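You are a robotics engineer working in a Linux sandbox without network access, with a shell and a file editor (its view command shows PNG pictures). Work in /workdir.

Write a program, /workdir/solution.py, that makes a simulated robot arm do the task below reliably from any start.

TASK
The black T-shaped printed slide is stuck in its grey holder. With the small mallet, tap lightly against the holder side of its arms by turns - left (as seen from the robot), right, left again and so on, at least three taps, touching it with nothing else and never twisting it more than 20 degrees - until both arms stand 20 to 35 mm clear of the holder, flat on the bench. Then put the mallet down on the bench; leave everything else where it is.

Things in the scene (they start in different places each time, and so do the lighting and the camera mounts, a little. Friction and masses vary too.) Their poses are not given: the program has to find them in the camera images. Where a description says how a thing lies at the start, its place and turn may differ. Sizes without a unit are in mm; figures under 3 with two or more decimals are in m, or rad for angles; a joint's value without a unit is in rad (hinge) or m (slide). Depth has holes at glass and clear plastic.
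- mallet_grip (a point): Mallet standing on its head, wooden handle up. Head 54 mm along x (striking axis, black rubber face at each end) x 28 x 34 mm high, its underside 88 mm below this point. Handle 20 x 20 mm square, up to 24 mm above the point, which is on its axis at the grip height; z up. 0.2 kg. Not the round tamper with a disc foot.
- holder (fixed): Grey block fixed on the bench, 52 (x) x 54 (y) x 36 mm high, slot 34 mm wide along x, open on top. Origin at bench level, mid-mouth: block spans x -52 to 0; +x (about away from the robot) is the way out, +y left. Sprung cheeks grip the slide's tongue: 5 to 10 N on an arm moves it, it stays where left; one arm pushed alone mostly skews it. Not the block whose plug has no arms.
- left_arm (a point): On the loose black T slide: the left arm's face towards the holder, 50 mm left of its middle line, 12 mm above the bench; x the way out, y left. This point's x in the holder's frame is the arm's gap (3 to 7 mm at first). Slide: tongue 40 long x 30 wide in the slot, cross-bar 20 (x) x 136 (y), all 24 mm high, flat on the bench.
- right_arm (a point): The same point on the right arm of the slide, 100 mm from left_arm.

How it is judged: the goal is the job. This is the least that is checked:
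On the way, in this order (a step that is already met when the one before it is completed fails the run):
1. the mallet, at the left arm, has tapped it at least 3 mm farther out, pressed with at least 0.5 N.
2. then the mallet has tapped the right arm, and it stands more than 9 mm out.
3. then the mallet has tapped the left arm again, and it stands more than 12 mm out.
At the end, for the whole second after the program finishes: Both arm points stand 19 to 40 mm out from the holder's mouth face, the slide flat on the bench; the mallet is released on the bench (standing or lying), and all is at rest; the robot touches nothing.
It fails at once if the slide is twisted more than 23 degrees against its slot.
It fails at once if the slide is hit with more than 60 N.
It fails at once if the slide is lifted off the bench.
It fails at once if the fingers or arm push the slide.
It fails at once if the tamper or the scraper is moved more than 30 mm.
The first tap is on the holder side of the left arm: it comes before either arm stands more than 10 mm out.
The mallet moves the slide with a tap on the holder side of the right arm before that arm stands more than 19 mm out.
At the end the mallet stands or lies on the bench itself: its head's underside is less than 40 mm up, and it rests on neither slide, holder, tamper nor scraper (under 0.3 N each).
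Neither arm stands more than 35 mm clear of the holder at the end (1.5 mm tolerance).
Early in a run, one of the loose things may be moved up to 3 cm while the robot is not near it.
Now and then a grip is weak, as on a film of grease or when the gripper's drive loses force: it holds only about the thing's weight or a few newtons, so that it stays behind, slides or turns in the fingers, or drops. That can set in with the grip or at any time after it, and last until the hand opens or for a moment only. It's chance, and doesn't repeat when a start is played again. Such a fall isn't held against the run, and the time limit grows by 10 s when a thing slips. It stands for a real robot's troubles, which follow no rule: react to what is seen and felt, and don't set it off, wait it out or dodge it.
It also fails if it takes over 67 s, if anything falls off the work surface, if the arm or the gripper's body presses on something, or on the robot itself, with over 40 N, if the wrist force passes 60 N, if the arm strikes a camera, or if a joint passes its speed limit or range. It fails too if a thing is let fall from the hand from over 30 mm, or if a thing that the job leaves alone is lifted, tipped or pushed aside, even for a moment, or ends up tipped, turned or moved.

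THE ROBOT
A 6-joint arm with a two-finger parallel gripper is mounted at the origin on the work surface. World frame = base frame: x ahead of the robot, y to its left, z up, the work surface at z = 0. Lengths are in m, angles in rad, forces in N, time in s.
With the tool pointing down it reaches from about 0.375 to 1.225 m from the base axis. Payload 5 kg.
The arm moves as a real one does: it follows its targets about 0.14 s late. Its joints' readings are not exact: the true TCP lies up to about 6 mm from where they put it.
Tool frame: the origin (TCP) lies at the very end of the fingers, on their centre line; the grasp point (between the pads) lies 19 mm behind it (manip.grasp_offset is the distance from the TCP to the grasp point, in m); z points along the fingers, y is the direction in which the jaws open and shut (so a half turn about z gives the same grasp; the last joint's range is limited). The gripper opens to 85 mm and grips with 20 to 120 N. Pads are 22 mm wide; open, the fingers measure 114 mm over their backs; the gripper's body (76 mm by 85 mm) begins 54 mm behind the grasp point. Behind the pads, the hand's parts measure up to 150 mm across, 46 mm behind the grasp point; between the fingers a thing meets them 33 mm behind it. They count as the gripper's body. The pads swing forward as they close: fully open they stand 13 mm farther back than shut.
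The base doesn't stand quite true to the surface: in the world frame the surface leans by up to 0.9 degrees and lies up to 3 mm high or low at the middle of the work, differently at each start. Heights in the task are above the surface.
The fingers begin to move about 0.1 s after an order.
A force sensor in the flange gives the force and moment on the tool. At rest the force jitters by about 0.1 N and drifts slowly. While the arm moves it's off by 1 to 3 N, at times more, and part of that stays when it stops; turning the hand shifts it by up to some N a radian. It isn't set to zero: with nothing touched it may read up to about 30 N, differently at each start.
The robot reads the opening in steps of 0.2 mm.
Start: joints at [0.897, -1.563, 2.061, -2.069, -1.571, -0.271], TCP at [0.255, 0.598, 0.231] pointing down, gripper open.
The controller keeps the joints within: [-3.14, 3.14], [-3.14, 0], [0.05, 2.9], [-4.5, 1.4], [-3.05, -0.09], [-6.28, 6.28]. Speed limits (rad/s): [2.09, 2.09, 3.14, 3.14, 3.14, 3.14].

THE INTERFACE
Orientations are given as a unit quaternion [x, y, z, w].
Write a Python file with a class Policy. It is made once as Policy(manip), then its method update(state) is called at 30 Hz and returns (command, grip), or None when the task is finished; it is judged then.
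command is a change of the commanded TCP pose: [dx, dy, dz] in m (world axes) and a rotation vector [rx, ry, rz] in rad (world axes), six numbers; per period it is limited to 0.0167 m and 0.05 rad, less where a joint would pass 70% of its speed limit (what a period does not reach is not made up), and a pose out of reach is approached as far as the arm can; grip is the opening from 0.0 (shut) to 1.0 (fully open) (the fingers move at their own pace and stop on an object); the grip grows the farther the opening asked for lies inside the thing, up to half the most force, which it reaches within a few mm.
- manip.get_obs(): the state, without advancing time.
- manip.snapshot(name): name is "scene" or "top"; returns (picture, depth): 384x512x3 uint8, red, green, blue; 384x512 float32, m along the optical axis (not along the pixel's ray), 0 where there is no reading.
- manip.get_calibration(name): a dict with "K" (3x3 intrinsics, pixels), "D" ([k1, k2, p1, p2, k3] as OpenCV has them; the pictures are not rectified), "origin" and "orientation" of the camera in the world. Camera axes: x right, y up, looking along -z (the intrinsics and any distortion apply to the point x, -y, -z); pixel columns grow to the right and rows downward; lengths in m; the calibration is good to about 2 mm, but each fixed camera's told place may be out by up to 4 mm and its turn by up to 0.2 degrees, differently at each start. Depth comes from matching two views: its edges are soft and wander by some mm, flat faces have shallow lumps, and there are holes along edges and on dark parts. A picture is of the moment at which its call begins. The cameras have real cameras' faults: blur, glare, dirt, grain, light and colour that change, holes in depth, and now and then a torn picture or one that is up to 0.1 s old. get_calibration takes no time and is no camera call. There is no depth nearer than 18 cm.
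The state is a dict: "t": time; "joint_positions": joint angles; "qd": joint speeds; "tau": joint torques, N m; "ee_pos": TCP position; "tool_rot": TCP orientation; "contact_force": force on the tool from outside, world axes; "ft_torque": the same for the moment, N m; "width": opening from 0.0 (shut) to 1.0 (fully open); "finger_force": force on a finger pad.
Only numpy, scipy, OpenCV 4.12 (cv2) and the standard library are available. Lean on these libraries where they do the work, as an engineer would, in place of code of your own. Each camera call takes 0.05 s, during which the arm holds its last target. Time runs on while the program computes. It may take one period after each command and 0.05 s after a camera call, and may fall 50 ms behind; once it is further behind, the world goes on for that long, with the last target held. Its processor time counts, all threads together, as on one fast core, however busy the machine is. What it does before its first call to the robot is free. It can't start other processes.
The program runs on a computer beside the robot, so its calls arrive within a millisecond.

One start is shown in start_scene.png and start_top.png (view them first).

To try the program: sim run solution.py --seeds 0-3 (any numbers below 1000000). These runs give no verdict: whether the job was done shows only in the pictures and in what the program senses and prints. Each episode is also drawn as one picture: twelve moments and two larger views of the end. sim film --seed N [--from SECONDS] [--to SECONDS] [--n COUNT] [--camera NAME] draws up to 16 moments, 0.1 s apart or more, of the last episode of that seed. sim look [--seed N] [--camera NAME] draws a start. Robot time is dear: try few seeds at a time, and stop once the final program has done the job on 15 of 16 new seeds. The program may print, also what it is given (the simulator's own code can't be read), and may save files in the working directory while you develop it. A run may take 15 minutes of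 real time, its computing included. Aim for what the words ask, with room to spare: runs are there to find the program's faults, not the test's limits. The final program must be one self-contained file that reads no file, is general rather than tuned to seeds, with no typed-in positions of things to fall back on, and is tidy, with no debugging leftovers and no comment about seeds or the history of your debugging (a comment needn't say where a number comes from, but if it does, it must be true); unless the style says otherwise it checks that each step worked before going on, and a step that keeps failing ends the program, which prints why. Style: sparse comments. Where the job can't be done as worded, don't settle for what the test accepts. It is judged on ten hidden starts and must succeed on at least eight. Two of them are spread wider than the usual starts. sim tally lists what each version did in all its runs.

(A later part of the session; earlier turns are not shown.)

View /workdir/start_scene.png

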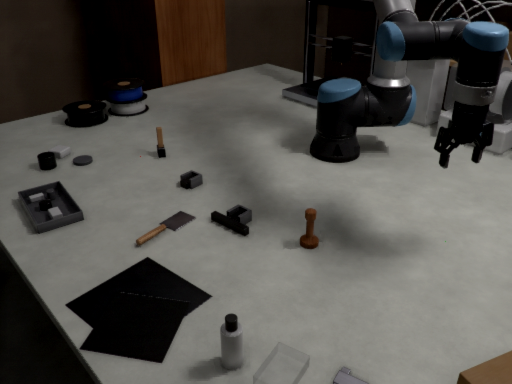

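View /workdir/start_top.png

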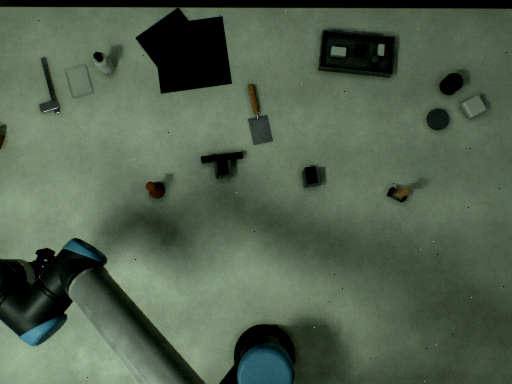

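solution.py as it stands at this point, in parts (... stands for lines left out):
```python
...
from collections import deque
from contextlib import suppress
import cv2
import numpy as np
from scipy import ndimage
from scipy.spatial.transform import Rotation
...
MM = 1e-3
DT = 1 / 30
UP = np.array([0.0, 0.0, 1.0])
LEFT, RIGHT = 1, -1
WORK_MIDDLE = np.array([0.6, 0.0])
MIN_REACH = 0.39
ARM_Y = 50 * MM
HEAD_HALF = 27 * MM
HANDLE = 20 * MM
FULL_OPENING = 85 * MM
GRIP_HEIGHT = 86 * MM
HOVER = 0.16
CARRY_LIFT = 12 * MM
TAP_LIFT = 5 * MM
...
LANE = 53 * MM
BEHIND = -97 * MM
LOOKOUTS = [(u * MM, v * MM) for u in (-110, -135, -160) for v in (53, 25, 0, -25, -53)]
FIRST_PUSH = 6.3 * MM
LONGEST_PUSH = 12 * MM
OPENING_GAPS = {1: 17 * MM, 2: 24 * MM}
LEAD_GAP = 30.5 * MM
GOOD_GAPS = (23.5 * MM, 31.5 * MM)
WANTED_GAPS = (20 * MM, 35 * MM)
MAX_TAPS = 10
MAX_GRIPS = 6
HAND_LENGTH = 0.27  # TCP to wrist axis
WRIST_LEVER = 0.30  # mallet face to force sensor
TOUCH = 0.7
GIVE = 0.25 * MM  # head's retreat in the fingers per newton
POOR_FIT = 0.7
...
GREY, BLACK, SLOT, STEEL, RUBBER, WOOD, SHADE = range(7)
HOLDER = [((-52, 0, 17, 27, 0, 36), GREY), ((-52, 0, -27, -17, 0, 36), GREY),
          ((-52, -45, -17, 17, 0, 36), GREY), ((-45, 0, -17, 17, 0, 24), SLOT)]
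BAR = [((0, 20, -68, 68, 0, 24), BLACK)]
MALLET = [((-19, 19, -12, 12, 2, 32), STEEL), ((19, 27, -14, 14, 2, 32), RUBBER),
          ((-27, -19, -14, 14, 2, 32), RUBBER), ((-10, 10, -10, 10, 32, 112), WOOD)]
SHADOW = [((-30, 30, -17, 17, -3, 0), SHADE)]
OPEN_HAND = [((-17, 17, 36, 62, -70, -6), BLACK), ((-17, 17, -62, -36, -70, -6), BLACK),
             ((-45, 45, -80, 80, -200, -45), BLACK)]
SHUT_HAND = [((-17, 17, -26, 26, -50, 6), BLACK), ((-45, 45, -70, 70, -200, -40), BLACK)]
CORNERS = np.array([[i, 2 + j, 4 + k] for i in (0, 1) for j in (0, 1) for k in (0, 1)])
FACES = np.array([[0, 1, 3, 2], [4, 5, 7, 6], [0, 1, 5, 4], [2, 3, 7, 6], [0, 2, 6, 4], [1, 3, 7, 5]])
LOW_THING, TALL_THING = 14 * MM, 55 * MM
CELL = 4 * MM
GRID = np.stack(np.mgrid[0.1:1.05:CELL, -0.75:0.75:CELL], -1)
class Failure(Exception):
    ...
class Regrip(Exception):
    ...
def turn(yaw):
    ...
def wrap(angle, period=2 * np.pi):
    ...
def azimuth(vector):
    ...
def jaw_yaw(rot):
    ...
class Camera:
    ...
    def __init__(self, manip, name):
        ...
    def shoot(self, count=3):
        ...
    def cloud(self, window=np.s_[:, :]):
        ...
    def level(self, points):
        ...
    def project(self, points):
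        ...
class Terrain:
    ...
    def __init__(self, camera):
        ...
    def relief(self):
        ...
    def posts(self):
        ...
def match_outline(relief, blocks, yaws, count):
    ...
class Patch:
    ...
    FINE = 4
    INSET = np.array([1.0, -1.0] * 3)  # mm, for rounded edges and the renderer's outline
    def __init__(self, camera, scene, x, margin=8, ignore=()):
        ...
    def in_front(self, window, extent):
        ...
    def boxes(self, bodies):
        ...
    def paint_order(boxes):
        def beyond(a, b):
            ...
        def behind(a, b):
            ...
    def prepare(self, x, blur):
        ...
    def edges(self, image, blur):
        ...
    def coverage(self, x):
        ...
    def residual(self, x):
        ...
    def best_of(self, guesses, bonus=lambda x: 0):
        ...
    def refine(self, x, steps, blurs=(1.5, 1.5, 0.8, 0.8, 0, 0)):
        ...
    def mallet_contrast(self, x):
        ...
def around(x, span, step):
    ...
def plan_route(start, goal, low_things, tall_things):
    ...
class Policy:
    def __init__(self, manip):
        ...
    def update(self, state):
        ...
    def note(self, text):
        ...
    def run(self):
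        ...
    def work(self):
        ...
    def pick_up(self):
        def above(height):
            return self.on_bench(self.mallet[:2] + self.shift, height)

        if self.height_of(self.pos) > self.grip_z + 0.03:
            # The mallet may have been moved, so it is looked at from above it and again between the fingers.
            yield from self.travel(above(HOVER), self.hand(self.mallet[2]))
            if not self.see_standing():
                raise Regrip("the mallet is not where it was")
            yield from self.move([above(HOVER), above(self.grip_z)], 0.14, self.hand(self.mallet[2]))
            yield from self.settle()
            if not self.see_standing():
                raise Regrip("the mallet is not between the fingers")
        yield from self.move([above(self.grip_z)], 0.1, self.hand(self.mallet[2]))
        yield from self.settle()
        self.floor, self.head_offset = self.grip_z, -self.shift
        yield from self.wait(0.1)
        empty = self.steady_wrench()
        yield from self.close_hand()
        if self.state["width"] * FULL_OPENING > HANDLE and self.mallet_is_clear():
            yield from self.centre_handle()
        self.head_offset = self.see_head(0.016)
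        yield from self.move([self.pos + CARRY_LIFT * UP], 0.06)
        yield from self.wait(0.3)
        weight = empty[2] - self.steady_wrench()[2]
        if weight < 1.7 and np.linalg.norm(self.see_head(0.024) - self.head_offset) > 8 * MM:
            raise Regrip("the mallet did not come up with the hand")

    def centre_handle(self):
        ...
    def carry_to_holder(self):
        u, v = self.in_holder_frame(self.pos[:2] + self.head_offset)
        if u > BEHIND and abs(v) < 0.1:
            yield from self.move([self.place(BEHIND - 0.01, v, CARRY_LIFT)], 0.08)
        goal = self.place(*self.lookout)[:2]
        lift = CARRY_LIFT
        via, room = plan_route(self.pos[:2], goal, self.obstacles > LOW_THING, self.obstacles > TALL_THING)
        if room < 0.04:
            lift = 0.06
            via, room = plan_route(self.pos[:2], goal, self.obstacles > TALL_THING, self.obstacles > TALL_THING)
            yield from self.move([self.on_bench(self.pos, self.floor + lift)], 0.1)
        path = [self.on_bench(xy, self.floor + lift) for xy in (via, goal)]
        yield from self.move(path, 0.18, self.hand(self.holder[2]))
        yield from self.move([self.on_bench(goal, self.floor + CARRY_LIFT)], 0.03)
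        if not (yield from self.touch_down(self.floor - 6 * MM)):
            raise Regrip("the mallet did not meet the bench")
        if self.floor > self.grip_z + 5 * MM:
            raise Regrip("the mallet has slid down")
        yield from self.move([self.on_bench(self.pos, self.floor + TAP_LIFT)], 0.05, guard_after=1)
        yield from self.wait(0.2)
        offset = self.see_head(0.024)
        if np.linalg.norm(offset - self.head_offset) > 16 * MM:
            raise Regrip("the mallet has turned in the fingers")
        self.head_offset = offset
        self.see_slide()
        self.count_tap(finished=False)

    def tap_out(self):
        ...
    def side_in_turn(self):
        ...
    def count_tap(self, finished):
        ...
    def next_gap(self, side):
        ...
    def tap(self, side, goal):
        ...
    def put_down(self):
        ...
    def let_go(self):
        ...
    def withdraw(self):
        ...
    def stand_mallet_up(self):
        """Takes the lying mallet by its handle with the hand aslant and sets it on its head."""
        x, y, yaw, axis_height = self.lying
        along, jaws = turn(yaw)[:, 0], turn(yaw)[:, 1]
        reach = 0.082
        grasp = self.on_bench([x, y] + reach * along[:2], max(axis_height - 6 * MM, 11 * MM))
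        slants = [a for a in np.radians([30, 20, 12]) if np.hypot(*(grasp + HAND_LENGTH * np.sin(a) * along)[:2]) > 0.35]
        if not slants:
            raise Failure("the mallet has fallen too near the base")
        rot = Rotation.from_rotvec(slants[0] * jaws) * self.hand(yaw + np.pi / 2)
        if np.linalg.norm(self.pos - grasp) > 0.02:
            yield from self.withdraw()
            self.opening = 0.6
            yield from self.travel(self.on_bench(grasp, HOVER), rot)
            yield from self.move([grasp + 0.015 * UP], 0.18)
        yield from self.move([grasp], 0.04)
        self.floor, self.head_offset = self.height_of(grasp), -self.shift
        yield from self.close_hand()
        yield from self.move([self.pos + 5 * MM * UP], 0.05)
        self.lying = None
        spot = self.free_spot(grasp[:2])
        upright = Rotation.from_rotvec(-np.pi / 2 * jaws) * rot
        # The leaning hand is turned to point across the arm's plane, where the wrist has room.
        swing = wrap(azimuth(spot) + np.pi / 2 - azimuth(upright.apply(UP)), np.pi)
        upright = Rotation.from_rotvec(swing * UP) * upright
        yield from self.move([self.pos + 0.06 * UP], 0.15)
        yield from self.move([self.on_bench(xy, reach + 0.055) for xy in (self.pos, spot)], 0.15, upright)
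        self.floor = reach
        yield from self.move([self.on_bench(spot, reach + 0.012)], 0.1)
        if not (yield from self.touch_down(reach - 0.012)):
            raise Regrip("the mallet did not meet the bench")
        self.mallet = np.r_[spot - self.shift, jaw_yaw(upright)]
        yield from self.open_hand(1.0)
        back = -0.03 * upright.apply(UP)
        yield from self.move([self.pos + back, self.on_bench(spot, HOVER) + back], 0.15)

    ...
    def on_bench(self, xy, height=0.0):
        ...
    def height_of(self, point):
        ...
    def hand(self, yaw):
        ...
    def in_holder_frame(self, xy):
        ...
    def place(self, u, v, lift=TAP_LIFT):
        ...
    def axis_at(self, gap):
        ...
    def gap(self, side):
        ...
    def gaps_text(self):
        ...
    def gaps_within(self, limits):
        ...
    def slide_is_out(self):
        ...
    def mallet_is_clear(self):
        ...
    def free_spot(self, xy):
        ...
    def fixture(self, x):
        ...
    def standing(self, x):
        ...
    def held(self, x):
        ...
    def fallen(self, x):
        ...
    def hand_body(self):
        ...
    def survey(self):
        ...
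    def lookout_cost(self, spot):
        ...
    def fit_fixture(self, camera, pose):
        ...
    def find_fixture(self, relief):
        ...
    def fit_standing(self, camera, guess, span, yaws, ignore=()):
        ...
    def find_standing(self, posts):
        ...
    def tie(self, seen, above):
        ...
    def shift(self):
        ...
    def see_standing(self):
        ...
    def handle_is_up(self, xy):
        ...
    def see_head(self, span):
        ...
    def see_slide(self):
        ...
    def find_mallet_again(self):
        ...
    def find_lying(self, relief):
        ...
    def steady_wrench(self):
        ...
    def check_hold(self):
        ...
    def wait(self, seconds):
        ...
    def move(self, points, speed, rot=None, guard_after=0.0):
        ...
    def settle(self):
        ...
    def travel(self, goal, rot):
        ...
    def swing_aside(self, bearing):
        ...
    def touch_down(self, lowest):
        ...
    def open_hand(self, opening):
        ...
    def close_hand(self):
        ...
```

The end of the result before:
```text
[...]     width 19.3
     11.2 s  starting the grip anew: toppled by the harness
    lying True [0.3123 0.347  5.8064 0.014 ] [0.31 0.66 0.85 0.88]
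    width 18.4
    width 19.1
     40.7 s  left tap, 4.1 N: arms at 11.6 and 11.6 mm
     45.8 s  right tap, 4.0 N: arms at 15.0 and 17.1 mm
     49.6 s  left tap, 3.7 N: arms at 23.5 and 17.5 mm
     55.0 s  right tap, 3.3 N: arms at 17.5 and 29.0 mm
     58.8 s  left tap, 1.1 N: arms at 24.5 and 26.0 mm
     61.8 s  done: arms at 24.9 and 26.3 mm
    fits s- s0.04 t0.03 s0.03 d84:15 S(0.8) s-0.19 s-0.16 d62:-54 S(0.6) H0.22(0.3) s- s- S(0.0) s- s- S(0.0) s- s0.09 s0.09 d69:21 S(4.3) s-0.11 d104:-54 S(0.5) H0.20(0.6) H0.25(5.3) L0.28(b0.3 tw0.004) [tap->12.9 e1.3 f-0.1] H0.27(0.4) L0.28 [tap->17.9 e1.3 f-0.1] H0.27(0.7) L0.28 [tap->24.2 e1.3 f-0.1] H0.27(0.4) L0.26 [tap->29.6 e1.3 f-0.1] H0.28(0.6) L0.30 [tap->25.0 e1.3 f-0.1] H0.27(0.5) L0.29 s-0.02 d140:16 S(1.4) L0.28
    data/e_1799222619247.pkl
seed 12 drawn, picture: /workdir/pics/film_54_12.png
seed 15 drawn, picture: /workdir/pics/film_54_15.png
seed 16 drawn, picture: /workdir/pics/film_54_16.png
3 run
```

```bash
cd /workdir; sed -i 's/self.head_offset) > 16 \* MM/self.head_offset) > 20 * MM/' solution.py; sed -i 's/s.side.depths.astype(.f2.),/None,/' devtail.py
(sed 's/FULL_OPENING > HANDLE and/FULL_OPENING > 0.9 * HANDLE and/' solution.py; cat devtail.py) > dev.py; sim run dev.py --seeds 16 | cut -c1-700; sed -n '1,70p;300,900p' solution.py
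```

```text
seed 16: ran (51.73 s, 2.08 s of it while the program computed)
  peaks (forces smoothed over 0.04 s; joint_speed as a share of its limit): {'wrist_N': 17.09, 'joint_speed': 0.41}
  printed:
    holder [ 0.6464 -0.2501 -0.1162] 0.0046 mallet [ 0.3876 -0.2851  1.1867] shift [-0.0058 -0.0125] look (-0.11, 0.053)
      8.0 s  centring the handle
     23.9 s  left tap, 4.5 N: arms at 9.8 and 9.5 mm
     28.9 s  right tap, 4.4 N: arms at 13.4 and 16.3 mm
     32.7 s  left tap, 4.0 N: arms at 23.4 and 15.4 mm
     38.0 s  right tap, 3.5 N: arms at 20.7 and 26.4 mm
     42.0 s  left tap, 2.3 N: arms at 29.9 and 21.7 mm
     47.1 s  right tap, 1.4 N: arms at 27.7 and 25.3 mm
     50.1 s  done: arms at 27.7 and 25.3 mm
    fits s- s0.03 t-0.09 s0.01 s0.01 d49:22 S(15.7) s-0.05 d117:-46 S(0.5) H0.16(1.6) H0.16(1.6) H0.22(6.2) L0.24(b0.4 tw0.003) [tap->11.3 e-0.1 f0.7] H0.22(1.6) L0.24 [tap->17.4 e-0.1 f0.7] H0.22(0.7) L0.22 [tap->24.2 e-0.1 f0.7] H0.22(0.9) L0.20 [tap->27.6 e-0.1 f0.7] H0.22(0.5) L0.21 [tap->30.6 e-0.1 f0.7] H0.22(0.7) L0.20 [tap->26.8 e-0.1 f0.7] H0.22(0.6) L0.20 s-0.09 d80:5 S(0.7) L0.20
    data/e_1799222684842.pkl
seed 16 drawn, picture: /workdir/pics/film_55_16.png
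1 run
"""Taps the T slide out of its holder with the mallet, left and right by turns.

Depth finds the things roughly; box models fitted to the colour pictures place them exactly.
The held mallet is seen by the same camera as the holder, which cancels camera and arm errors.
"""
from collections import deque
from contextlib import suppress

import cv2
import numpy as np
from scipy import ndimage
from scipy.spatial.transform import Rotation

cv2.setNumThreads(1)

MM = 1e-3
DT = 1 / 30
UP = np.array([0.0, 0.0, 1.0])
LEFT, RIGHT = 1, -1
WORK_MIDDLE = np.array([0.6, 0.0])
MIN_REACH = 0.39

ARM_Y = 50 * MM
HEAD_HALF = 27 * MM
HANDLE = 20 * MM
FULL_OPENING = 85 * MM
GRIP_HEIGHT = 86 * MM
HOVER = 0.16
CARRY_LIFT = 12 * MM
TAP_LIFT = 5 * MM

# Places of the mallet's axis in the holder's frame.
LANE = 53 * MM
BEHIND = -97 * MM
LOOKOUTS = [(u * MM, v * MM) for u in (-110, -135, -160) for v in (53, 25, 0, -25, -53)]

FIRST_PUSH = 6.3 * MM
LONGEST_PUSH = 12 * MM
OPENING_GAPS = {1: 17 * MM, 2: 24 * MM}
LEAD_GAP = 30.5 * MM
GOOD_GAPS = (23.5 * MM, 31.5 * MM)
WANTED_GAPS = (20 * MM, 35 * MM)
MAX_TAPS = 10
MAX_GRIPS = 6

HAND_LENGTH = 0.27  # TCP to wrist axis
WRIST_LEVER = 0.30  # mallet face to force sensor
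TOUCH = 0.7
GIVE = 0.25 * MM  # head's retreat in the fingers per newton
POOR_FIT = 0.7

# Models are lists of boxes: (x0, x1, y0, y1, z0, z1) in mm, and a material.
GREY, BLACK, SLOT, STEEL, RUBBER, WOOD, SHADE = range(7)
HOLDER = [((-52, 0, 17, 27, 0, 36), GREY), ((-52, 0, -27, -17, 0, 36), GREY),
          ((-52, -45, -17, 17, 0, 36), GREY), ((-45, 0, -17, 17, 0, 24), SLOT)]
BAR = [((0, 20, -68, 68, 0, 24), BLACK)]
MALLET = [((-19, 19, -12, 12, 2, 32), STEEL), ((19, 27, -14, 14, 2, 32), RUBBER),
          ((-27, -19, -14, 14, 2, 32), RUBBER), ((-10, 10, -10, 10, 32, 112), WOOD)]
SHADOW = [((-30, 30, -17, 17, -3, 0), SHADE)]
OPEN_HAND = [((-17, 17, 36, 62, -70, -6), BLACK), ((-17, 17, -62, -36, -70, -6), BLACK),
             ((-45, 45, -80, 80, -200, -45), BLACK)]
SHUT_HAND = [((-17, 17, -26, 26, -50, 6), BLACK), ((-45, 45, -70, 70, -200, -40), BLACK)]
CORNERS = np.array([[i, 2 + j, 4 + k] for i in (0, 1) for j in (0, 1) for k in (0, 1)])
FACES = np.array([[0, 1, 3, 2], [4, 5, 7, 6], [0, 1, 5, 4], [2, 3, 7, 6], [0, 2, 6, 4], [1, 3, 7, 5]])

LOW_THING, TALL_THING = 14 * MM, 55 * MM
CELL = 4 * MM
GRID = np.stack(np.mgrid[0.1:1.05:CELL, -0.75:0.75:CELL], -1)


            start, misfit = x, float(r @ r)
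            for gain in (1, 2, 4):
                trial = start + np.clip(move * gain, -8, 8) @ probes
                r = self.residual(trial)
                if r @ r >= misfit:
                    break
                x, misfit = trial, float(r @ r)
        return x, misfit

    def mallet_contrast(self, x):
        """How much brighter the handle is than the head's ends."""
        cover = self.coverage(x)[..., :9].reshape(-1, 3, 3).sum(2) * self.weight.reshape(-1, 1)
        _, rubber, wood = self.picture[..., 0].ravel() @ cover / (cover.sum(0) + 1e-6)
        return wood - rubber


def around(x, span, step):
    """Copies of x with its first two entries spread over a grid."""
    offsets = np.arange(-round(span / step), round(span / step) + 1) * step
    return [x + np.r_[a, b, np.zeros(len(x) - 2)] for a in offsets for b in offsets]


def plan_route(start, goal, low_things, tall_things):
    """Via point that keeps mallet and hand clear of obstacle maps, and the least room left."""
    room = np.minimum(ndimage.distance_transform_edt(~low_things) * CELL,
                      ndimage.distance_transform_edt(~tall_things) * CELL - 0.06)
    room = np.minimum(room, np.linalg.norm(GRID, axis=2) - MIN_REACH + 0.06)
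    vias = np.vstack([(start + goal) / 2, GRID[::5, ::5].reshape(-1, 2)])
    share = np.linspace(0, 1, 40)[:, None, None]
    cost, least = 0, np.inf
    for end in (start, goal):
        cells = np.rint((end + share * (vias - end) - GRID[0, 0]) / CELL).astype(int)
        along = room[np.clip(cells[..., 0], 0, room.shape[0] - 1), np.clip(cells[..., 1], 0, room.shape[1] - 1)]
        crowding = (np.maximum(0.075 - along, 0) / 0.01) ** 2
        cost = cost + np.linalg.norm(vias - end, axis=1) * (1 + crowding.mean(0))
        least = np.minimum(least, along.min(0))
    best = np.argmin(cost)
    return vias[best], least[best]


class Policy:
    def __init__(self, manip):
        self.top, self.side = Camera(manip, "top"), Camera(manip, "scene")
        self.grip_z = GRIP_HEIGHT - manip.grasp_offset
        self.opening = 1.0
        self.hold = None
        self.wrenches = deque(maxlen=12)
        self.ties = []
        self.lying, self.missed = None, False
        self.taps, self.reach_error = 0, 0.0
        self.start_gap = self.gap_before = self.gap_bias = None
        self.job = self.run()

    def update(self, state):
        self.state = state
        self.tcp = np.array(state["ee_pos"])
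        self.tool = Rotation.from_quat(state["tool_rot"])
        if not self.wrenches:
            self.pos, self.rot = self.sent_pos, self.sent_rot = self.tcp, self.tool
        self.wrenches.append(np.r_[state["contact_force"], state["ft_torque"]])
        try:
            next(self.job)
        except StopIteration:
            return None
        except Failure as reason:
            print(f"Stopped: {reason}")
            return None
        step, twist = self.pos - self.sent_pos, (self.rot * self.sent_rot.inv()).as_rotvec()
        step = step * min(1, 0.0165 / (np.linalg.norm(step) + 1e-12))
        twist = twist * min(1, 0.049 / (np.linalg.norm(twist) + 1e-12))
        self.sent_pos, self.sent_rot = self.sent_pos + step, Rotation.from_rotvec(twist) * self.sent_rot
        return np.r_[step, twist], self.opening

    def note(self, text):
        print(f"{self.state['t']:5.1f} s  {text}")

    # ---- the job

    def run(self):
        yield from self.survey()
        try:
            yield from self.work()
        except Failure:
            if self.hold is not None:
                with suppress(Regrip):
                    yield from self.let_go()
            raise
        if self.taps < 3 or not self.gaps_within(WANTED_GAPS):
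            raise Failure(f"the arms stand at {self.gaps_text()} after {self.taps} taps")
        self.note(f"done: arms at {self.gaps_text()}")

    def work(self):
        for attempt in range(MAX_GRIPS):
            try:
                if attempt:
                    yield from self.let_go()
                    if self.lying is None or self.missed:
                        yield from self.find_mallet_again()
                    if self.slide_is_out() and self.mallet_is_clear():
                        yield from self.withdraw()
                        return
                if self.lying is not None:
                    yield from self.stand_mallet_up()
                yield from self.pick_up()
                yield from self.carry_to_holder()
                yield from self.tap_out()
                yield from self.put_down()
                return
            except Regrip as reason:
                self.note(f"starting the grip anew: {reason}")
        raise Failure("the mallet could not be kept in the hand")

    def pick_up(self):
        def above(height):
            return self.on_bench(self.mallet[:2] + self.shift, height)

        if self.height_of(self.pos) > self.grip_z + 0.03:
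            # The mallet may have been moved, so it is looked at from above it and again between the fingers.
            yield from self.travel(above(HOVER), self.hand(self.mallet[2]))
            if not self.see_standing():
                raise Regrip("the mallet is not where it was")
            yield from self.move([above(HOVER), above(self.grip_z)], 0.14, self.hand(self.mallet[2]))
            yield from self.settle()
            if not self.see_standing():
                raise Regrip("the mallet is not between the fingers")
        yield from self.move([above(self.grip_z)], 0.1, self.hand(self.mallet[2]))
        yield from self.settle()
        self.floor, self.head_offset = self.grip_z, -self.shift
        yield from self.wait(0.1)
        empty = self.steady_wrench()
        yield from self.close_hand()
        if self.state["width"] * FULL_OPENING > HANDLE and self.mallet_is_clear():
            yield from self.centre_handle()
        self.head_offset = self.see_head(0.016)
        yield from self.move([self.pos + CARRY_LIFT * UP], 0.06)
        yield from self.wait(0.3)
        weight = empty[2] - self.steady_wrench()[2]
        if weight < 1.7 and np.linalg.norm(self.see_head(0.024) - self.head_offset) > 8 * MM:
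            raise Regrip("the mallet did not come up with the hand")

    def centre_handle(self):
        """The pads have the handle by their edges: a crosswise squeeze brings it to their middle."""
        self.note("centring the handle")
        for rot in (Rotation.from_rotvec(np.pi / 2 * UP) * self.rot, self.rot):
            yield from self.open_hand(1.0)
            yield from self.move([self.pos], 0.1, rot)
            yield from self.settle()
            yield from self.close_hand()
        offset = self.see_head(0.024)
        self.ties = [np.r_[self.mallet[:2], -offset]]

    def carry_to_holder(self):
        u, v = self.in_holder_frame(self.pos[:2] + self.head_offset)
        if u > BEHIND and abs(v) < 0.1:
            yield from self.move([self.place(BEHIND - 0.01, v, CARRY_LIFT)], 0.08)
        goal = self.place(*self.lookout)[:2]
        lift = CARRY_LIFT
        via, room = plan_route(self.pos[:2], goal, self.obstacles > LOW_THING, self.obstacles > TALL_THING)
        if room < 0.04:
            lift = 0.06
            via, room = plan_route(self.pos[:2], goal, self.obstacles > TALL_THING, self.obstacles > TALL_THING)
            yield from self.move([self.on_bench(self.pos, self.floor + lift)], 0.1)
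        path = [self.on_bench(xy, self.floor + lift) for xy in (via, goal)]
        yield from self.move(path, 0.18, self.hand(self.holder[2]))
        yield from self.move([self.on_bench(goal, self.floor + CARRY_LIFT)], 0.03)
        if not (yield from self.touch_down(self.floor - 6 * MM)):
            raise Regrip("the mallet did not meet the bench")
        if self.floor > self.grip_z + 5 * MM:
            raise Regrip("the mallet has slid down")
        yield from self.move([self.on_bench(self.pos, self.floor + TAP_LIFT)], 0.05, guard_after=1)
        yield from self.wait(0.2)
        offset = self.see_head(0.024)
        if np.linalg.norm(offset - self.head_offset) > 20 * MM:
            raise Regrip("the mallet has turned in the fingers")
        self.head_offset = offset
        self.see_slide()
        self.count_tap(finished=False)

    def tap_out(self):
        misses = 0
        while not self.slide_is_out() and self.taps < MAX_TAPS:
            side = self.side_in_turn()
            goal = self.next_gap(side)
            if goal > WANTED_GAPS[1] - MM:
                return
            yield from self.move([self.place(BEHIND, side * LANE)], 0.14)
            yield from self.move([self.place(self.axis_at(self.gap(side)) - 9 * MM, side * LANE)], 0.09)
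            yield from self.wait(0.2)
            force = yield from self.tap(side, goal)
            yield from self.move([self.place(BEHIND, side * LANE), self.place(*self.lookout)], 0.14, guard_after=0.7)
            yield from self.wait(0.2)
            shifted = all(np.linalg.norm(self.see_head(span) - self.head_offset) > 6 * MM for span in (0, 0.016))
            self.see_slide()
            self.note(f"{'left' if side == LEFT else 'right'} tap, {force:.1f} N: arms at {self.gaps_text()}")
            misses = 0 if self.count_tap(finished=force > TOUCH and not shifted) else misses + 1
            if shifted:
                raise Regrip("the mallet has shifted in the fingers")
            if misses == 2:
                raise Regrip("the strokes miss the slide")

    def side_in_turn(self):
        return LEFT if self.taps % 2 == 0 else RIGHT

    def count_tap(self, finished):
        """Passes the turn to the other arm if the last stroke did its work."""
        if self.gap_before is None:
            return False
        moved = self.gap(self.side_in_turn()) - self.gap_before
        worked = finished or moved > 2.5 * MM
        self.taps += int(worked)
        self.gap_before = None
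        return worked

    def next_gap(self, side):
        """Where the next tap should leave an arm. A loose slide pivots, drawing the other arm back."""
        own, other = self.gap(side), self.gap(-side)
        if self.start_gap is None:
            self.start_gap = own
        if self.taps == 0:
            goal = self.start_gap + FIRST_PUSH
        elif self.taps in OPENING_GAPS:
            goal = max(OPENING_GAPS[self.taps], own + 6 * MM)
        elif other > 26 * MM and own + 2 * other > 75 * MM:
            goal = own + (other - own) / 1.5
        else:
            goal = LEAD_GAP
        return np.clip(goal, own + 3 * MM, own + LONGEST_PUSH)

    def tap(self, side, goal):
        """One short stroke; returns its peak force. The first finds by feel where the arm is."""
        across = turn(self.holder[2])[:, 1]
        rest = self.steady_wrench()
        self.gap_before = self.gap(side)
        feeling = self.taps == 0
        speed = 0.022 if feeling else 0.045
        u = self.in_holder_frame(self.pos[:2] + self.head_offset)[0]
        peak, dwell = 0.0, 0
        while dwell < 6:
            force = max((self.wrenches[-1] - rest)[3:] @ across / WRIST_LEVER, 0)
            peak = max(peak, force)
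            if force > 20:
                yield from self.move([self.place(u - 12 * MM, side * LANE)], 0.05, guard_after=1)
                raise Regrip("the stroke met something hard")
            if feeling and force > TOUCH:
                feeling = False
< truncated lines 332-390 >
...st has room.
        swing = wrap(azimuth(spot) + np.pi / 2 - azimuth(upright.apply(UP)), np.pi)
        upright = Rotation.from_rotvec(swing * UP) * upright
        yield from self.move([self.pos + 0.06 * UP], 0.15)
        yield from self.move([self.on_bench(xy, reach + 0.055) for xy in (self.pos, spot)], 0.15, upright)
        self.floor = reach
        yield from self.move([self.on_bench(spot, reach + 0.012)], 0.1)
        if not (yield from self.touch_down(reach - 0.012)):
            raise Regrip("the mallet did not meet the bench")
        self.mallet = np.r_[spot - self.shift, jaw_yaw(upright)]
        yield from self.open_hand(1.0)
        back = -0.03 * upright.apply(UP)
        yield from self.move([self.pos + back, self.on_bench(spot, HOVER) + back], 0.15)

    # ---- geometry

    def on_bench(self, xy, height=0.0):
        return np.array([xy[0], xy[1], (np.asarray(xy)[:2] - WORK_MIDDLE) @ self.slope + height])

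    def height_of(self, point):
        return point[2] - self.on_bench(point)[2]

    def hand(self, yaw):
        """Hand square to the bench with its jaws along yaw, the nearer way round."""
        now = jaw_yaw(self.rot)
        down = turn(now + wrap(yaw - now, np.pi)) @ [[0, 1, 0], [1, 0, 0], [0, 0, -1]]
        return Rotation.from_rotvec([self.slope[1], -self.slope[0], 0]) * Rotation.from_matrix(down)

    def in_holder_frame(self, xy):
        return (xy - self.holder[:2]) @ turn(self.holder[2])[:2, :2]

    def place(self, u, v, lift=TAP_LIFT):
        """TCP position that puts the mallet's axis at (u, v) in the holder's frame."""
        xy = self.holder[:2] + turn(self.holder[2])[:2, :2] @ [u, v] - self.head_offset
        return self.on_bench(xy, self.floor + lift)

    def axis_at(self, gap):
        return gap - HEAD_HALF + self.reach_error

    def gap(self, side):
        middle, _, twist = self.slide
        return middle - (self.gap_bias or 0.0) - side * ARM_Y * np.sin(twist)

    def gaps_text(self):
        return f"{self.gap(LEFT) / MM:.1f} and {self.gap(RIGHT) / MM:.1f} mm"

    def gaps_within(self, limits):
        return all(limits[0] <= self.gap(side) <= limits[1] for side in (LEFT, RIGHT))

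    def slide_is_out(self):
        return self.taps >= 3 and self.gaps_within(GOOD_GAPS)

    def mallet_is_clear(self):
        if self.lying is None:
            axis = [self.mallet[:2]]
        else:
            axis = [self.lying[:2] - self.shift + d * turn(self.lying[2])[:2, 0] for d in (0.0, 0.05, 0.1)]
        return all(u < -0.085 or abs(v) > 0.1 for u, v in map(self.in_holder_frame, axis))

    def free_spot(self, xy):
        """The nearest place with room around it for the mallet and the leaning hand."""
        low, tall = (ndimage.distance_transform_edt(self.obstacles < h) * CELL for h in (LOW_THING, TALL_THING))
        places = GRID[(low > 0.08) & (tall > 0.2) & (np.linalg.norm(GRID, axis=2) > MIN_REACH + 0.08)]
        return places[np.argmin(np.linalg.norm(places - xy, axis=1))]

    # ---- seeing

    def fixture(self, x):
        """Holder at (x, y, yaw), and slide at (gap, sideways, twist) in its frame."""
        origin, R = self.on_bench(x), turn(x[2])
        neck = [((-max(x[3] / MM, 2.5), 1, -15, 15, 0, 24), BLACK)]
        return [(HOLDER, origin, R), (BAR + neck, origin + R @ [x[3], x[4], 0], turn(x[2] + x[5]))]

    def standing(self, x):
        return [(MALLET, self.on_bench(x), turn(x[2]))]

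    def held(self, x):
        lift = self.height_of(self.tcp) - self.floor
        shadow = [(SHADOW, self.on_bench(x), turn(x[2]))] if lift > 2 * MM else []
        return [(MALLET, self.on_bench(x, lift), turn(x[2]))] + shadow

    def fallen(self, x):
        """Mallet with its handle along yaw and its axis x[3] above the bench."""
        roll = [[0, 0, 1], [1, 0, 0], [0, 1, 0]] if x[3] < 0.02 else [[0, 0, 1], [0, -1, 0], [1, 0, 0]]
        return [(MALLET, self.on_bench(x, x[3]), turn(x[2]) @ roll)]

    def hand_body(self):
        model = OPEN_HAND if self.hold is None else SHUT_HAND
        return [(model, self.tcp - np.r_[self.shift, 0], self.tool.as_matrix())]

    def survey(self):
        for attempt in range(3):
            if attempt == 1:  # the arm itself may be hiding something
                yield from self.swing_aside(-1.0)
            self.top.shoot(5)
            self.side.shoot(4)
            terrain, _ = Terrain(self.top), Terrain(self.side)
            self.slope = (self.top.plane[:2] + self.side.plane[:2]) / 2
            relief = terrain.relief()
            if self.find_fixture(relief) and self.find_standing(terrain.posts()):
                break
        else:
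            raise Failure("the holder with its slide, or the mallet, was not found")
        self.obstacles = cv2.GaussianBlur(relief, (0, 0), 1.0)
        self.obstacles[np.linalg.norm(GRID - self.mallet[:2] - self.shift, axis=2) < 0.06] = 0
        self.lookout = min(LOOKOUTS, key=self.lookout_cost)

    def lookout_cost(self, spot):
        """Prefers a place behind the holder with room, within reach and in the side camera's plain view."""
        xy = self.holder[:2] + turn(self.holder[2])[:2, :2] @ spot + self.ties[0][2:]
        sight = self.side.origin - self.on_bench(xy)
        sight /= np.linalg.norm(sight[:2])
        ahead, aside = (GRID - xy) @ sight[:2], (GRID - xy) @ [-sight[1], sight[0]]
        blocking = (ahead > 0) & (np.abs(aside) < 0.045) & (self.obstacles > np.maximum(ahead * sight[2] - 0.01, LOW_THING))
        crowding = (np.hypot(ahead, aside) < 0.045) & (self.obstacles > LOW_THING)
        detour = np.linalg.norm(np.subtract(spot, LOOKOUTS[0]))
        return blocking.sum() + 10 * crowding.sum() + 100 * detour + 1000 * (np.hypot(*xy) < MIN_REACH)

    def fit_fixture(self, camera, pose):
        x = np.r_[pose, 5 * MM, 0, 0]
        patch = Patch(camera, self.fixture, x, 12)
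        x = patch.best_of(around(x, 0.016, 0.008))
        x, _ = patch.refine(x, [2 * MM, 2 * MM, 0.03, 0, 0, 0], (2, 1.5, 1))
        return Patch(camera, self.fixture, x).refine(x, [1.5 * MM, 1.5 * MM, 0.03, 1.5 * MM, 0, 0])

    def find_fixture(self, relief):
        matches = match_outline(relief, [(-52, 5, 27, 30), (5, 25, 68, 22)], np.radians(np.arange(-72, 73, 8)), 3)
        fits = [(score, pose, *self.fit_fixture(self.side, pose))
                for score, pose in matches if score > matches[0][0] - 0.2]
        score, pose, x, misfit = max(fits, key=lambda f: f[0] - f[3])
        if score < 0.5 or misfit > POOR_FIT:
            return False
        above, misfit_above = self.fit_fixture(self.top, pose)
        if misfit_above < POOR_FIT and abs(above[2] - x[2]) < 0.05:
            x[2:4] = (x[2:4] + above[2:4]) / 2
        x[3] = np.clip(x[3], 3.5 * MM, 6.5 * MM)
        x, _ = Patch(self.side, self.fixture, x).refine(x, [1.5 * MM, 1.5 * MM, 0, 0, 0, 0], (0, 0))
        self.holder, self.slide = x[:3], x[3:]
        self.ties = [self.tie(x[:2], above[:2] if misfit_above < POOR_FIT else pose[:2])]
        return True

    def fit_standing(self, camera, guess, span, yaws, ignore=()):
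        """Pose of the standing mallet near a guess and the fit's merit, or None."""
        wide = Patch(camera, self.standing, guess, 8 + span / 0.003, ignore)
        fits = []
        for yaw in yaws:
            x = wide.best_of(around(guess + [0, 0, yaw], span, 0.008), wide.mallet_contrast)
            patch = Patch(camera, self.standing, x, 8, ignore)
            x, misfit = patch.refine(x, [2 * MM, 2 * MM, 0.08])
            contrast = patch.mallet_contrast(x)
            if misfit < POOR_FIT and contrast > 0.1:
                fits.append((x, 0.5 * contrast - misfit))
        return max(fits, key=lambda fit: fit[1], default=None)

    def find_standing(self, posts):
        """Picks the mallet out of the posts."""
        found = []
        for xy in posts:
            fit = self.fit_standing(self.side, np.r_[xy, 0], 0.016, np.arange(5) * np.pi / 5)
            if fit:
                above = self.fit_standing(self.top, np.r_[xy, fit[0][2]], 0.008, (-0.2, 0.2))
                found.append((fit[1] + (above[1] if above else -0.7), fit[0], above[0][:2] if above else xy))
        if not found:
            return False
        _, self.mallet, above = max(found, key=lambda f: f[0])
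        tie = self.tie(self.mallet[:2], above)
        plausible = np.linalg.norm(tie[2:] - self.ties[0][2:]) < 18 * MM
        self.ties[1:] = [tie] if plausible else []
        return True

    def tie(self, seen, above):
        """A place seen by both cameras, and its correction: the side one is poor along its line of sight."""
        sight = seen - self.side.origin[:2]
        sight /= np.linalg.norm(sight)
        lengthwise = sight * (sight @ (above - seen))
        return np.r_[seen, 0.8 * lengthwise + 0.55 * (above - seen - lengthwise)]

    @property
    def shift(self):
        """From the side camera's coordinates to the robot's, where the mallet is."""
        ties = np.array(self.ties)
        weights = 1 / (np.linalg.norm(ties[:, :2] - self.mallet[:2], axis=1) + 0.02)
        return weights @ ties[:, 2:] / weights.sum()

    def see_standing(self):
        """Updates the standing mallet's pose from the side camera, past the open hand."""
        self.side.shoot()
        ignore = self.hand_body() + self.fixture(np.r_[self.holder, self.slide])
        fit = self.fit_standing(self.side, self.mallet, 0, (0,), ignore)
        if not fit or fit[1] < -0.15 or np.linalg.norm(fit[0][:2] - self.mallet[:2]) > 4 * MM:
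            other = self.fit_standing(self.side, self.mallet, 0.032, (-0.6, 0, 0.6), ignore)
            fit = max(filter(None, (fit, other)), key=lambda f: f[1], default=None)
        if not fit or fit[1] < -0.35 or not self.handle_is_up(fit[0]):
            return False
        self.mallet = fit[0]
        return True

    def handle_is_up(self, xy):
        """A handle lying away from the side camera looks upright, but is farther off."""
        point = self.on_bench(xy, 0.085)
        u, v = np.rint(self.side.project(point[None])[0]).astype(int)
        depths = self.side.depths[:, v - 3:v + 4, u - 3:u + 4]
        depths = depths[depths > 0]
        return depths.size < 5 or np.percentile(depths, 20) < (point - self.side.origin) @ self.side.R[:, 2] + 0.06

    def see_head(self, span):
        """Offset from the TCP to where the side camera sees the held mallet's head."""
        guess = np.r_[self.tcp[:2] + self.head_offset, jaw_yaw(self.tool)]
        ignore = self.hand_body() + self.fixture(np.r_[self.holder, self.slide])
        for _ in range(2):
            self.side.shoot()
            patch = Patch(self.side, self.held, guess, 12, ignore)
            x, misfit = patch.refine(patch.best_of(around(guess, span, 0.008), patch.mallet_contrast), [2 * MM, 2 * MM, 0])
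            if misfit < POOR_FIT:
                self.mallet = x
                return x[:2] - self.tcp[:2]
        raise Regrip("the mallet is not seen in the hand")

    def see_slide(self):
        """Updates the slide's pose from the side camera's latest pictures."""
        ignore = self.hand_body() + self.standing(self.mallet)
        middle = np.r_[self.holder, 20 * MM, 0, 0]
        patch = Patch(self.side, self.fixture, middle, 12, ignore)
        x = patch.best_of([np.r_[self.holder, gap, 0, twist]
                           for gap in np.arange(5, 38, 4) * MM for twist in (-0.16, -0.08, 0, 0.08, 0.16)])
        x, misfit = patch.refine(x, [0, 0, 0, 1.5 * MM, 1.5 * MM, 0.03])
        if misfit > 0.85:
            raise Failure("the slide is no longer recognised")
        if self.gap_bias is None:  # nothing has touched the slide since both cameras measured it
            self.gap_bias = np.clip(x[3] - self.slide[0], -3 * MM, 3 * MM)
        self.slide = x[3:]

    def find_mallet_again(self):
        """Looks between the fingers, then under the raised hand, then with the arm swung aside."""
        self.lying = None
        missed, self.missed = self.missed, False
        if not missed and self.opening == 1.0 and self.see_standing():
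            return
        yield from self.withdraw()
        if not missed and self.see_standing():
            return
        bearing = azimuth(self.pos)
        yield from self.swing_aside(bearing - 0.7 if bearing > -0.4 else bearing + 0.8)
        for _ in range(2):
            self.top.shoot(5)
            self.side.shoot()
            terrain = Terrain(self.top)
            if self.find_standing(terrain.posts()) or self.find_lying(terrain.relief()):
                return
        raise Failure("the mallet is lost")

    def find_lying(self, relief):
        u, v = self.in_holder_frame(GRID - self.shift).transpose(2, 0, 1)
        known = ndimage.binary_dilation(self.obstacles > 0.01, iterations=2)
        known |= (u > 0) & (u < self.slide[0] + 0.03) & (np.abs(v) < 0.075)
        (score, pose), = match_outline(np.where(known, 0, relief).astype(np.float32),
                                       [(0, 34, 24, 26), (34, 112, 10, 20)], np.radians(np.arange(0, 360, 15)), 1)
        if score < 0.1:
            return False
        ignore = [(model, p + np.r_[self.shift, 0], R) for model, p, R in self.fixture(np.r_[self.holder, self.slide])]
        patch = Patch(self.top, self.fallen, np.r_[pose, 0.014], 14, ignore)
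        flipped = np.r_[pose[:2] + 0.1 * turn(pose[2])[:2, 0], pose[2] + np.pi]
        fits = [patch.refine(patch.best_of(around(np.r_[start, height], 0.016, 0.008)), [MM, MM, 0.02, 0], (2, 1, 0, 0))
                for start in (pose, flipped) for height in (0.014, HEAD_HALF)]
        x, misfit = max(fits, key=lambda f: patch.mallet_contrast(f[0]) - 2 * f[1])
        if misfit > 0.8:
            return False
        self.lying = x
        self.mallet = np.r_[x[:2] - self.shift, x[2]]
        return True

    # ---- moving and feeling

    def steady_wrench(self):
        return np.mean(list(self.wrenches)[-4:], axis=0)

    def check_hold(self):
        if self.hold is None:
            return
        width, force = self.hold
        if abs(self.state["width"] - width) > 0.02 or self.state["finger_force"] < 0.75 * force:
            self.pos = self.tcp
            raise Regrip("the grip has given way")

    def wait(self, seconds):
        for _ in range(round(seconds / DT)):
            yield
            self.check_hold()

    def move(self, points, speed, rot=None, guard_after=0.0):
        """Follows a polyline with its corners and ends smoothed; stops at any knock."""
        points = np.array([self.pos, *points])
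        along = np.r_[0, np.cumsum(np.linalg.norm(np.diff(points, axis=0), axis=1) + 1e-9)]
        first, twist = self.rot, np.zeros(3) if rot is None else (rot * self.rot.inv()).as_rotvec()
        if along[-1] < 0.3 * MM and np.linalg.norm(twist) < 0.01:
            return
        ticks = int(max(along[-1] / speed, np.linalg.norm(twist) / 1.0) / DT) + 1
        pad = int(np.clip(2 + 22 * along[-1] / (ticks * DT), 3, 8))
```

```bash
cd /workdir; python3 - <<'E'
s=open('solution.py').read()
def rep(a,b):
    global s
    assert a in s,a
    s=s.replace(a,b)
rep('''        yield from self.move([self.pos + CARRY_LIFT * UP], 0.06)
''','''        if not self.mallet_is_clear():  # rising against the slide could lift it
            yield from self.move([self.pos + turn(self.holder[2]) @ [-8 * MM, 0, 2 * MM]], 0.03, guard_after=1)
        yield from self.move([self.on_bench(self.pos, self.floor + CARRY_LIFT)], 0.06)
''')
rep('''        self.hold = None
        self.wrenches = deque(maxlen=12)
        self.ties = []
        self.lying, self.missed = None, False
''','''        self.hold = None  # (width, finger force) of a sound grip
        self.floor = self.grip_z  # TCP height at which the held mallet meets the bench
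        self.wrenches = deque(maxlen=12)
        self.holder = self.slide = self.mallet = None  # poses as the side camera sees them
        self.head_offset = None
        self.ties = []
        self.lying, self.missed = None, False
''')
rep("HAND_LENGTH = 0.27  # TCP to wrist axis","HAND_LENGTH = 0.27  # roughly, TCP to wrist")
rep("WRIST_LEVER = 0.30  # mallet face to force sensor","WRIST_LEVER = 0.30  # wrist moment per newton on the mallet's face")
rep("TOUCH = 0.7\n","TOUCH = 0.7  # N\n")
rep("# head's retreat in the fingers per newton","# allowance for flex, per newton")
rep('''        blocking = (ahead > 0) & (np.abs(aside) < 0.045) & (self.obstacles > np.maximum(ahead * sight[2] - 0.01, LOW_THING))
''','''        ray_height = np.maximum(ahead * sight[2] - 0.01, LOW_THING)
        blocking = (ahead > 0) & (np.abs(aside) < 0.045) & (self.obstacles > ray_height)
''')
rep('''            x, misfit = patch.refine(patch.best_of(around(guess, span, 0.008), patch.mallet_contrast), [2 * MM, 2 * MM, 0])
''','''            x = patch.best_of(around(guess, span, 0.008), patch.mallet_contrast)
            x, misfit = patch.refine(x, [2 * MM, 2 * MM, 0])
''')
rep('''        slants = [a for a in np.radians([30, 20, 12]) if np.hypot''','''        slants = [a for a in np.radians([30, 20, 12])
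                  if np.hypot''')
rep('''        fits = [patch.refine(patch.best_of(around(np.r_[start, height], 0.016, 0.008)), [MM, MM, 0.02, 0], (2, 1, 0, 0))
                for start in (pose, flipped) for height in (0.014, HEAD_HALF)]
''','''        starts = [np.r_[start, height] for start in (pose, flipped) for height in (0.014, HEAD_HALF)]
        fits = [patch.refine(patch.best_of(around(x, 0.016, 0.008)), [MM, MM, 0.02, 0], (2, 1, 0, 0)) for x in starts]
''')
rep("np.linalg.norm(twist) / 1.0) / DT)","np.linalg.norm(twist) / TURN_SPEED) / DT)")
rep("TAP_LIFT = 5 * MM\n","TAP_LIFT = 5 * MM\nTURN_SPEED = 1.0\n")
open('solution.py','w').write(s)
E
awk 'length>120' solution.py; sim run solution.py --seeds 100-107 | grep -v drawn
```

```text
seed 100: ran (42.55 s, 2.33 s of it while the program computed)
  peaks (forces smoothed over 0.04 s; joint_speed as a share of its limit): {'wrist_N': 14.31, 'joint_speed': 0.29}
  printed:
     19.9 s  left tap, 5.3 N: arms at 6.8 and 6.4 mm
     24.9 s  right tap, 4.9 N: arms at 14.7 and 16.7 mm
     28.7 s  left tap, 4.1 N: arms at 22.6 and 14.4 mm
     33.9 s  right tap, 4.0 N: arms at 22.8 and 26.2 mm
     37.6 s  left tap, 1.3 N: arms at 25.4 and 24.8 mm
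     40.6 s  done: arms at 25.8 and 24.9 mm
seed 101: ran (44.31 s, 1.97 s of it while the program computed)
  peaks (forces smoothed over 0.04 s; joint_speed as a share of its limit): {'wrist_N': 19.52, 'joint_speed': 0.31}
  printed:
     16.4 s  left tap, 5.0 N: arms at 6.8 and 6.7 mm
     21.4 s  right tap, 4.8 N: arms at 12.9 and 14.7 mm
     25.3 s  left tap, 3.8 N: arms at 22.3 and 15.2 mm
     30.5 s  right tap, 3.9 N: arms at 19.6 and 25.6 mm
     34.4 s  left tap, 3.3 N: arms at 28.8 and 21.1 mm
     39.5 s  right tap, 2.3 N: arms at 27.5 and 23.9 mm
     42.5 s  done: arms at 26.6 and 23.3 mm
seed 102: ran (37.53 s, 2.01 s of it while the program computed)
  peaks (forces smoothed over 0.04 s; joint_speed as a share of its limit): {'wrist_N': 14.54, 'joint_speed': 0.5}
  printed:
     14.9 s  left tap, 3.8 N: arms at 9.1 and 9.3 mm
     20.0 s  right tap, 3.8 N: arms at 16.4 and 16.9 mm
     23.8 s  left tap, 3.3 N: arms at 24.5 and 17.4 mm
     29.1 s  right tap, 2.9 N: arms at 16.5 and 29.6 mm
     33.0 s  left tap, 0.9 N: arms at 25.0 and 25.6 mm
     36.0 s  done: arms at 25.4 and 26.1 mm
seed 103: ran (39.93 s, 1.88 s of it while the program computed)
  peaks (forces smoothed over 0.04 s; joint_speed as a share of its limit): {'wrist_N': 12.69, 'joint_speed': 0.4}
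  printed:
     17.5 s  left tap, 3.8 N: arms at 10.2 and 10.4 mm
     22.5 s  right tap, 3.7 N: arms at 15.4 and 15.6 mm
     26.3 s  left tap, 3.4 N: arms at 24.8 and 18.7 mm
     31.7 s  right tap, 2.7 N: arms at 16.7 and 30.2 mm
     35.5 s  left tap, 0.9 N: arms at 25.5 and 26.3 mm
     38.4 s  done: arms at 25.0 and 26.0 mm
seed 104: ran (48.13 s, 2.03 s of it while the program computed)
  peaks (forces smoothed over 0.04 s; joint_speed as a share of its limit): {'wrist_N': 10.11, 'joint_speed': 0.29}
  printed:
     20.1 s  left tap, 3.6 N: arms at 11.3 and 11.0 mm
     25.2 s  right tap, 3.4 N: arms at 15.3 and 15.7 mm
     29.0 s  left tap, 3.5 N: arms at 23.8 and 17.1 mm
     34.4 s  right tap, 3.0 N: arms at 17.5 and 28.5 mm
     38.4 s  left tap, 2.2 N: arms at 29.2 and 22.7 mm
     43.6 s  right tap, 0.9 N: arms at 28.0 and 25.7 mm
     46.6 s  done: arms at 28.0 and 25.8 mm
seed 105: ran (42.9 s, 2.03 s of it while the program computed)
  peaks (forces smoothed over 0.04 s; joint_speed as a share of its limit): {'wrist_N': 7.3, 'joint_speed': 0.43}
  printed:
     15.4 s  left tap, 4.9 N: arms at 8.4 and 8.6 mm
     20.4 s  right tap, 4.7 N: arms at 14.7 and 15.0 mm
     24.2 s  left tap, 3.9 N: arms at 22.8 and 13.5 mm
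     29.4 s  right tap, 3.1 N: arms at 16.8 and 26.4 mm
     33.3 s  left tap, 2.8 N: arms at 29.5 and 19.7 mm
     38.5 s  right tap, 1.9 N: arms at 26.4 and 26.3 mm
     41.4 s  done: arms at 26.4 and 26.3 mm
seed 106: ran (39.75 s, 1.97 s of it while the program computed)
  peaks (forces smoothed over 0.04 s; joint_speed as a share of its limit): {'wrist_N': 23.83, 'joint_speed': 0.32}
  printed:
     17.3 s  left tap, 4.6 N: arms at 11.0 and 11.7 mm
     22.3 s  right tap, 4.3 N: arms at 16.5 and 17.5 mm
     26.1 s  left tap, 3.9 N: arms at 23.6 and 20.9 mm
     31.4 s  right tap, 3.6 N: arms at 19.6 and 30.8 mm
     35.2 s  left tap, 1.1 N: arms at 26.1 and 28.1 mm
     38.2 s  done: arms at 27.0 and 27.9 mm
seed 107: stopped at 22.37 s: the force at the wrist passed 60 N (22.37 s, 1.46 s of it while the program computed)
  peaks (forces smoothed over 0.04 s; joint_speed as a share of its limit): {'wrist_N': 60.31, 'joint_speed': 0.31}
  printed:
     10.8 s  starting the grip anew: the grip has given way
     14.8 s  centring the handle
     22.1 s  starting the grip anew: a knock was felt
8 run
```

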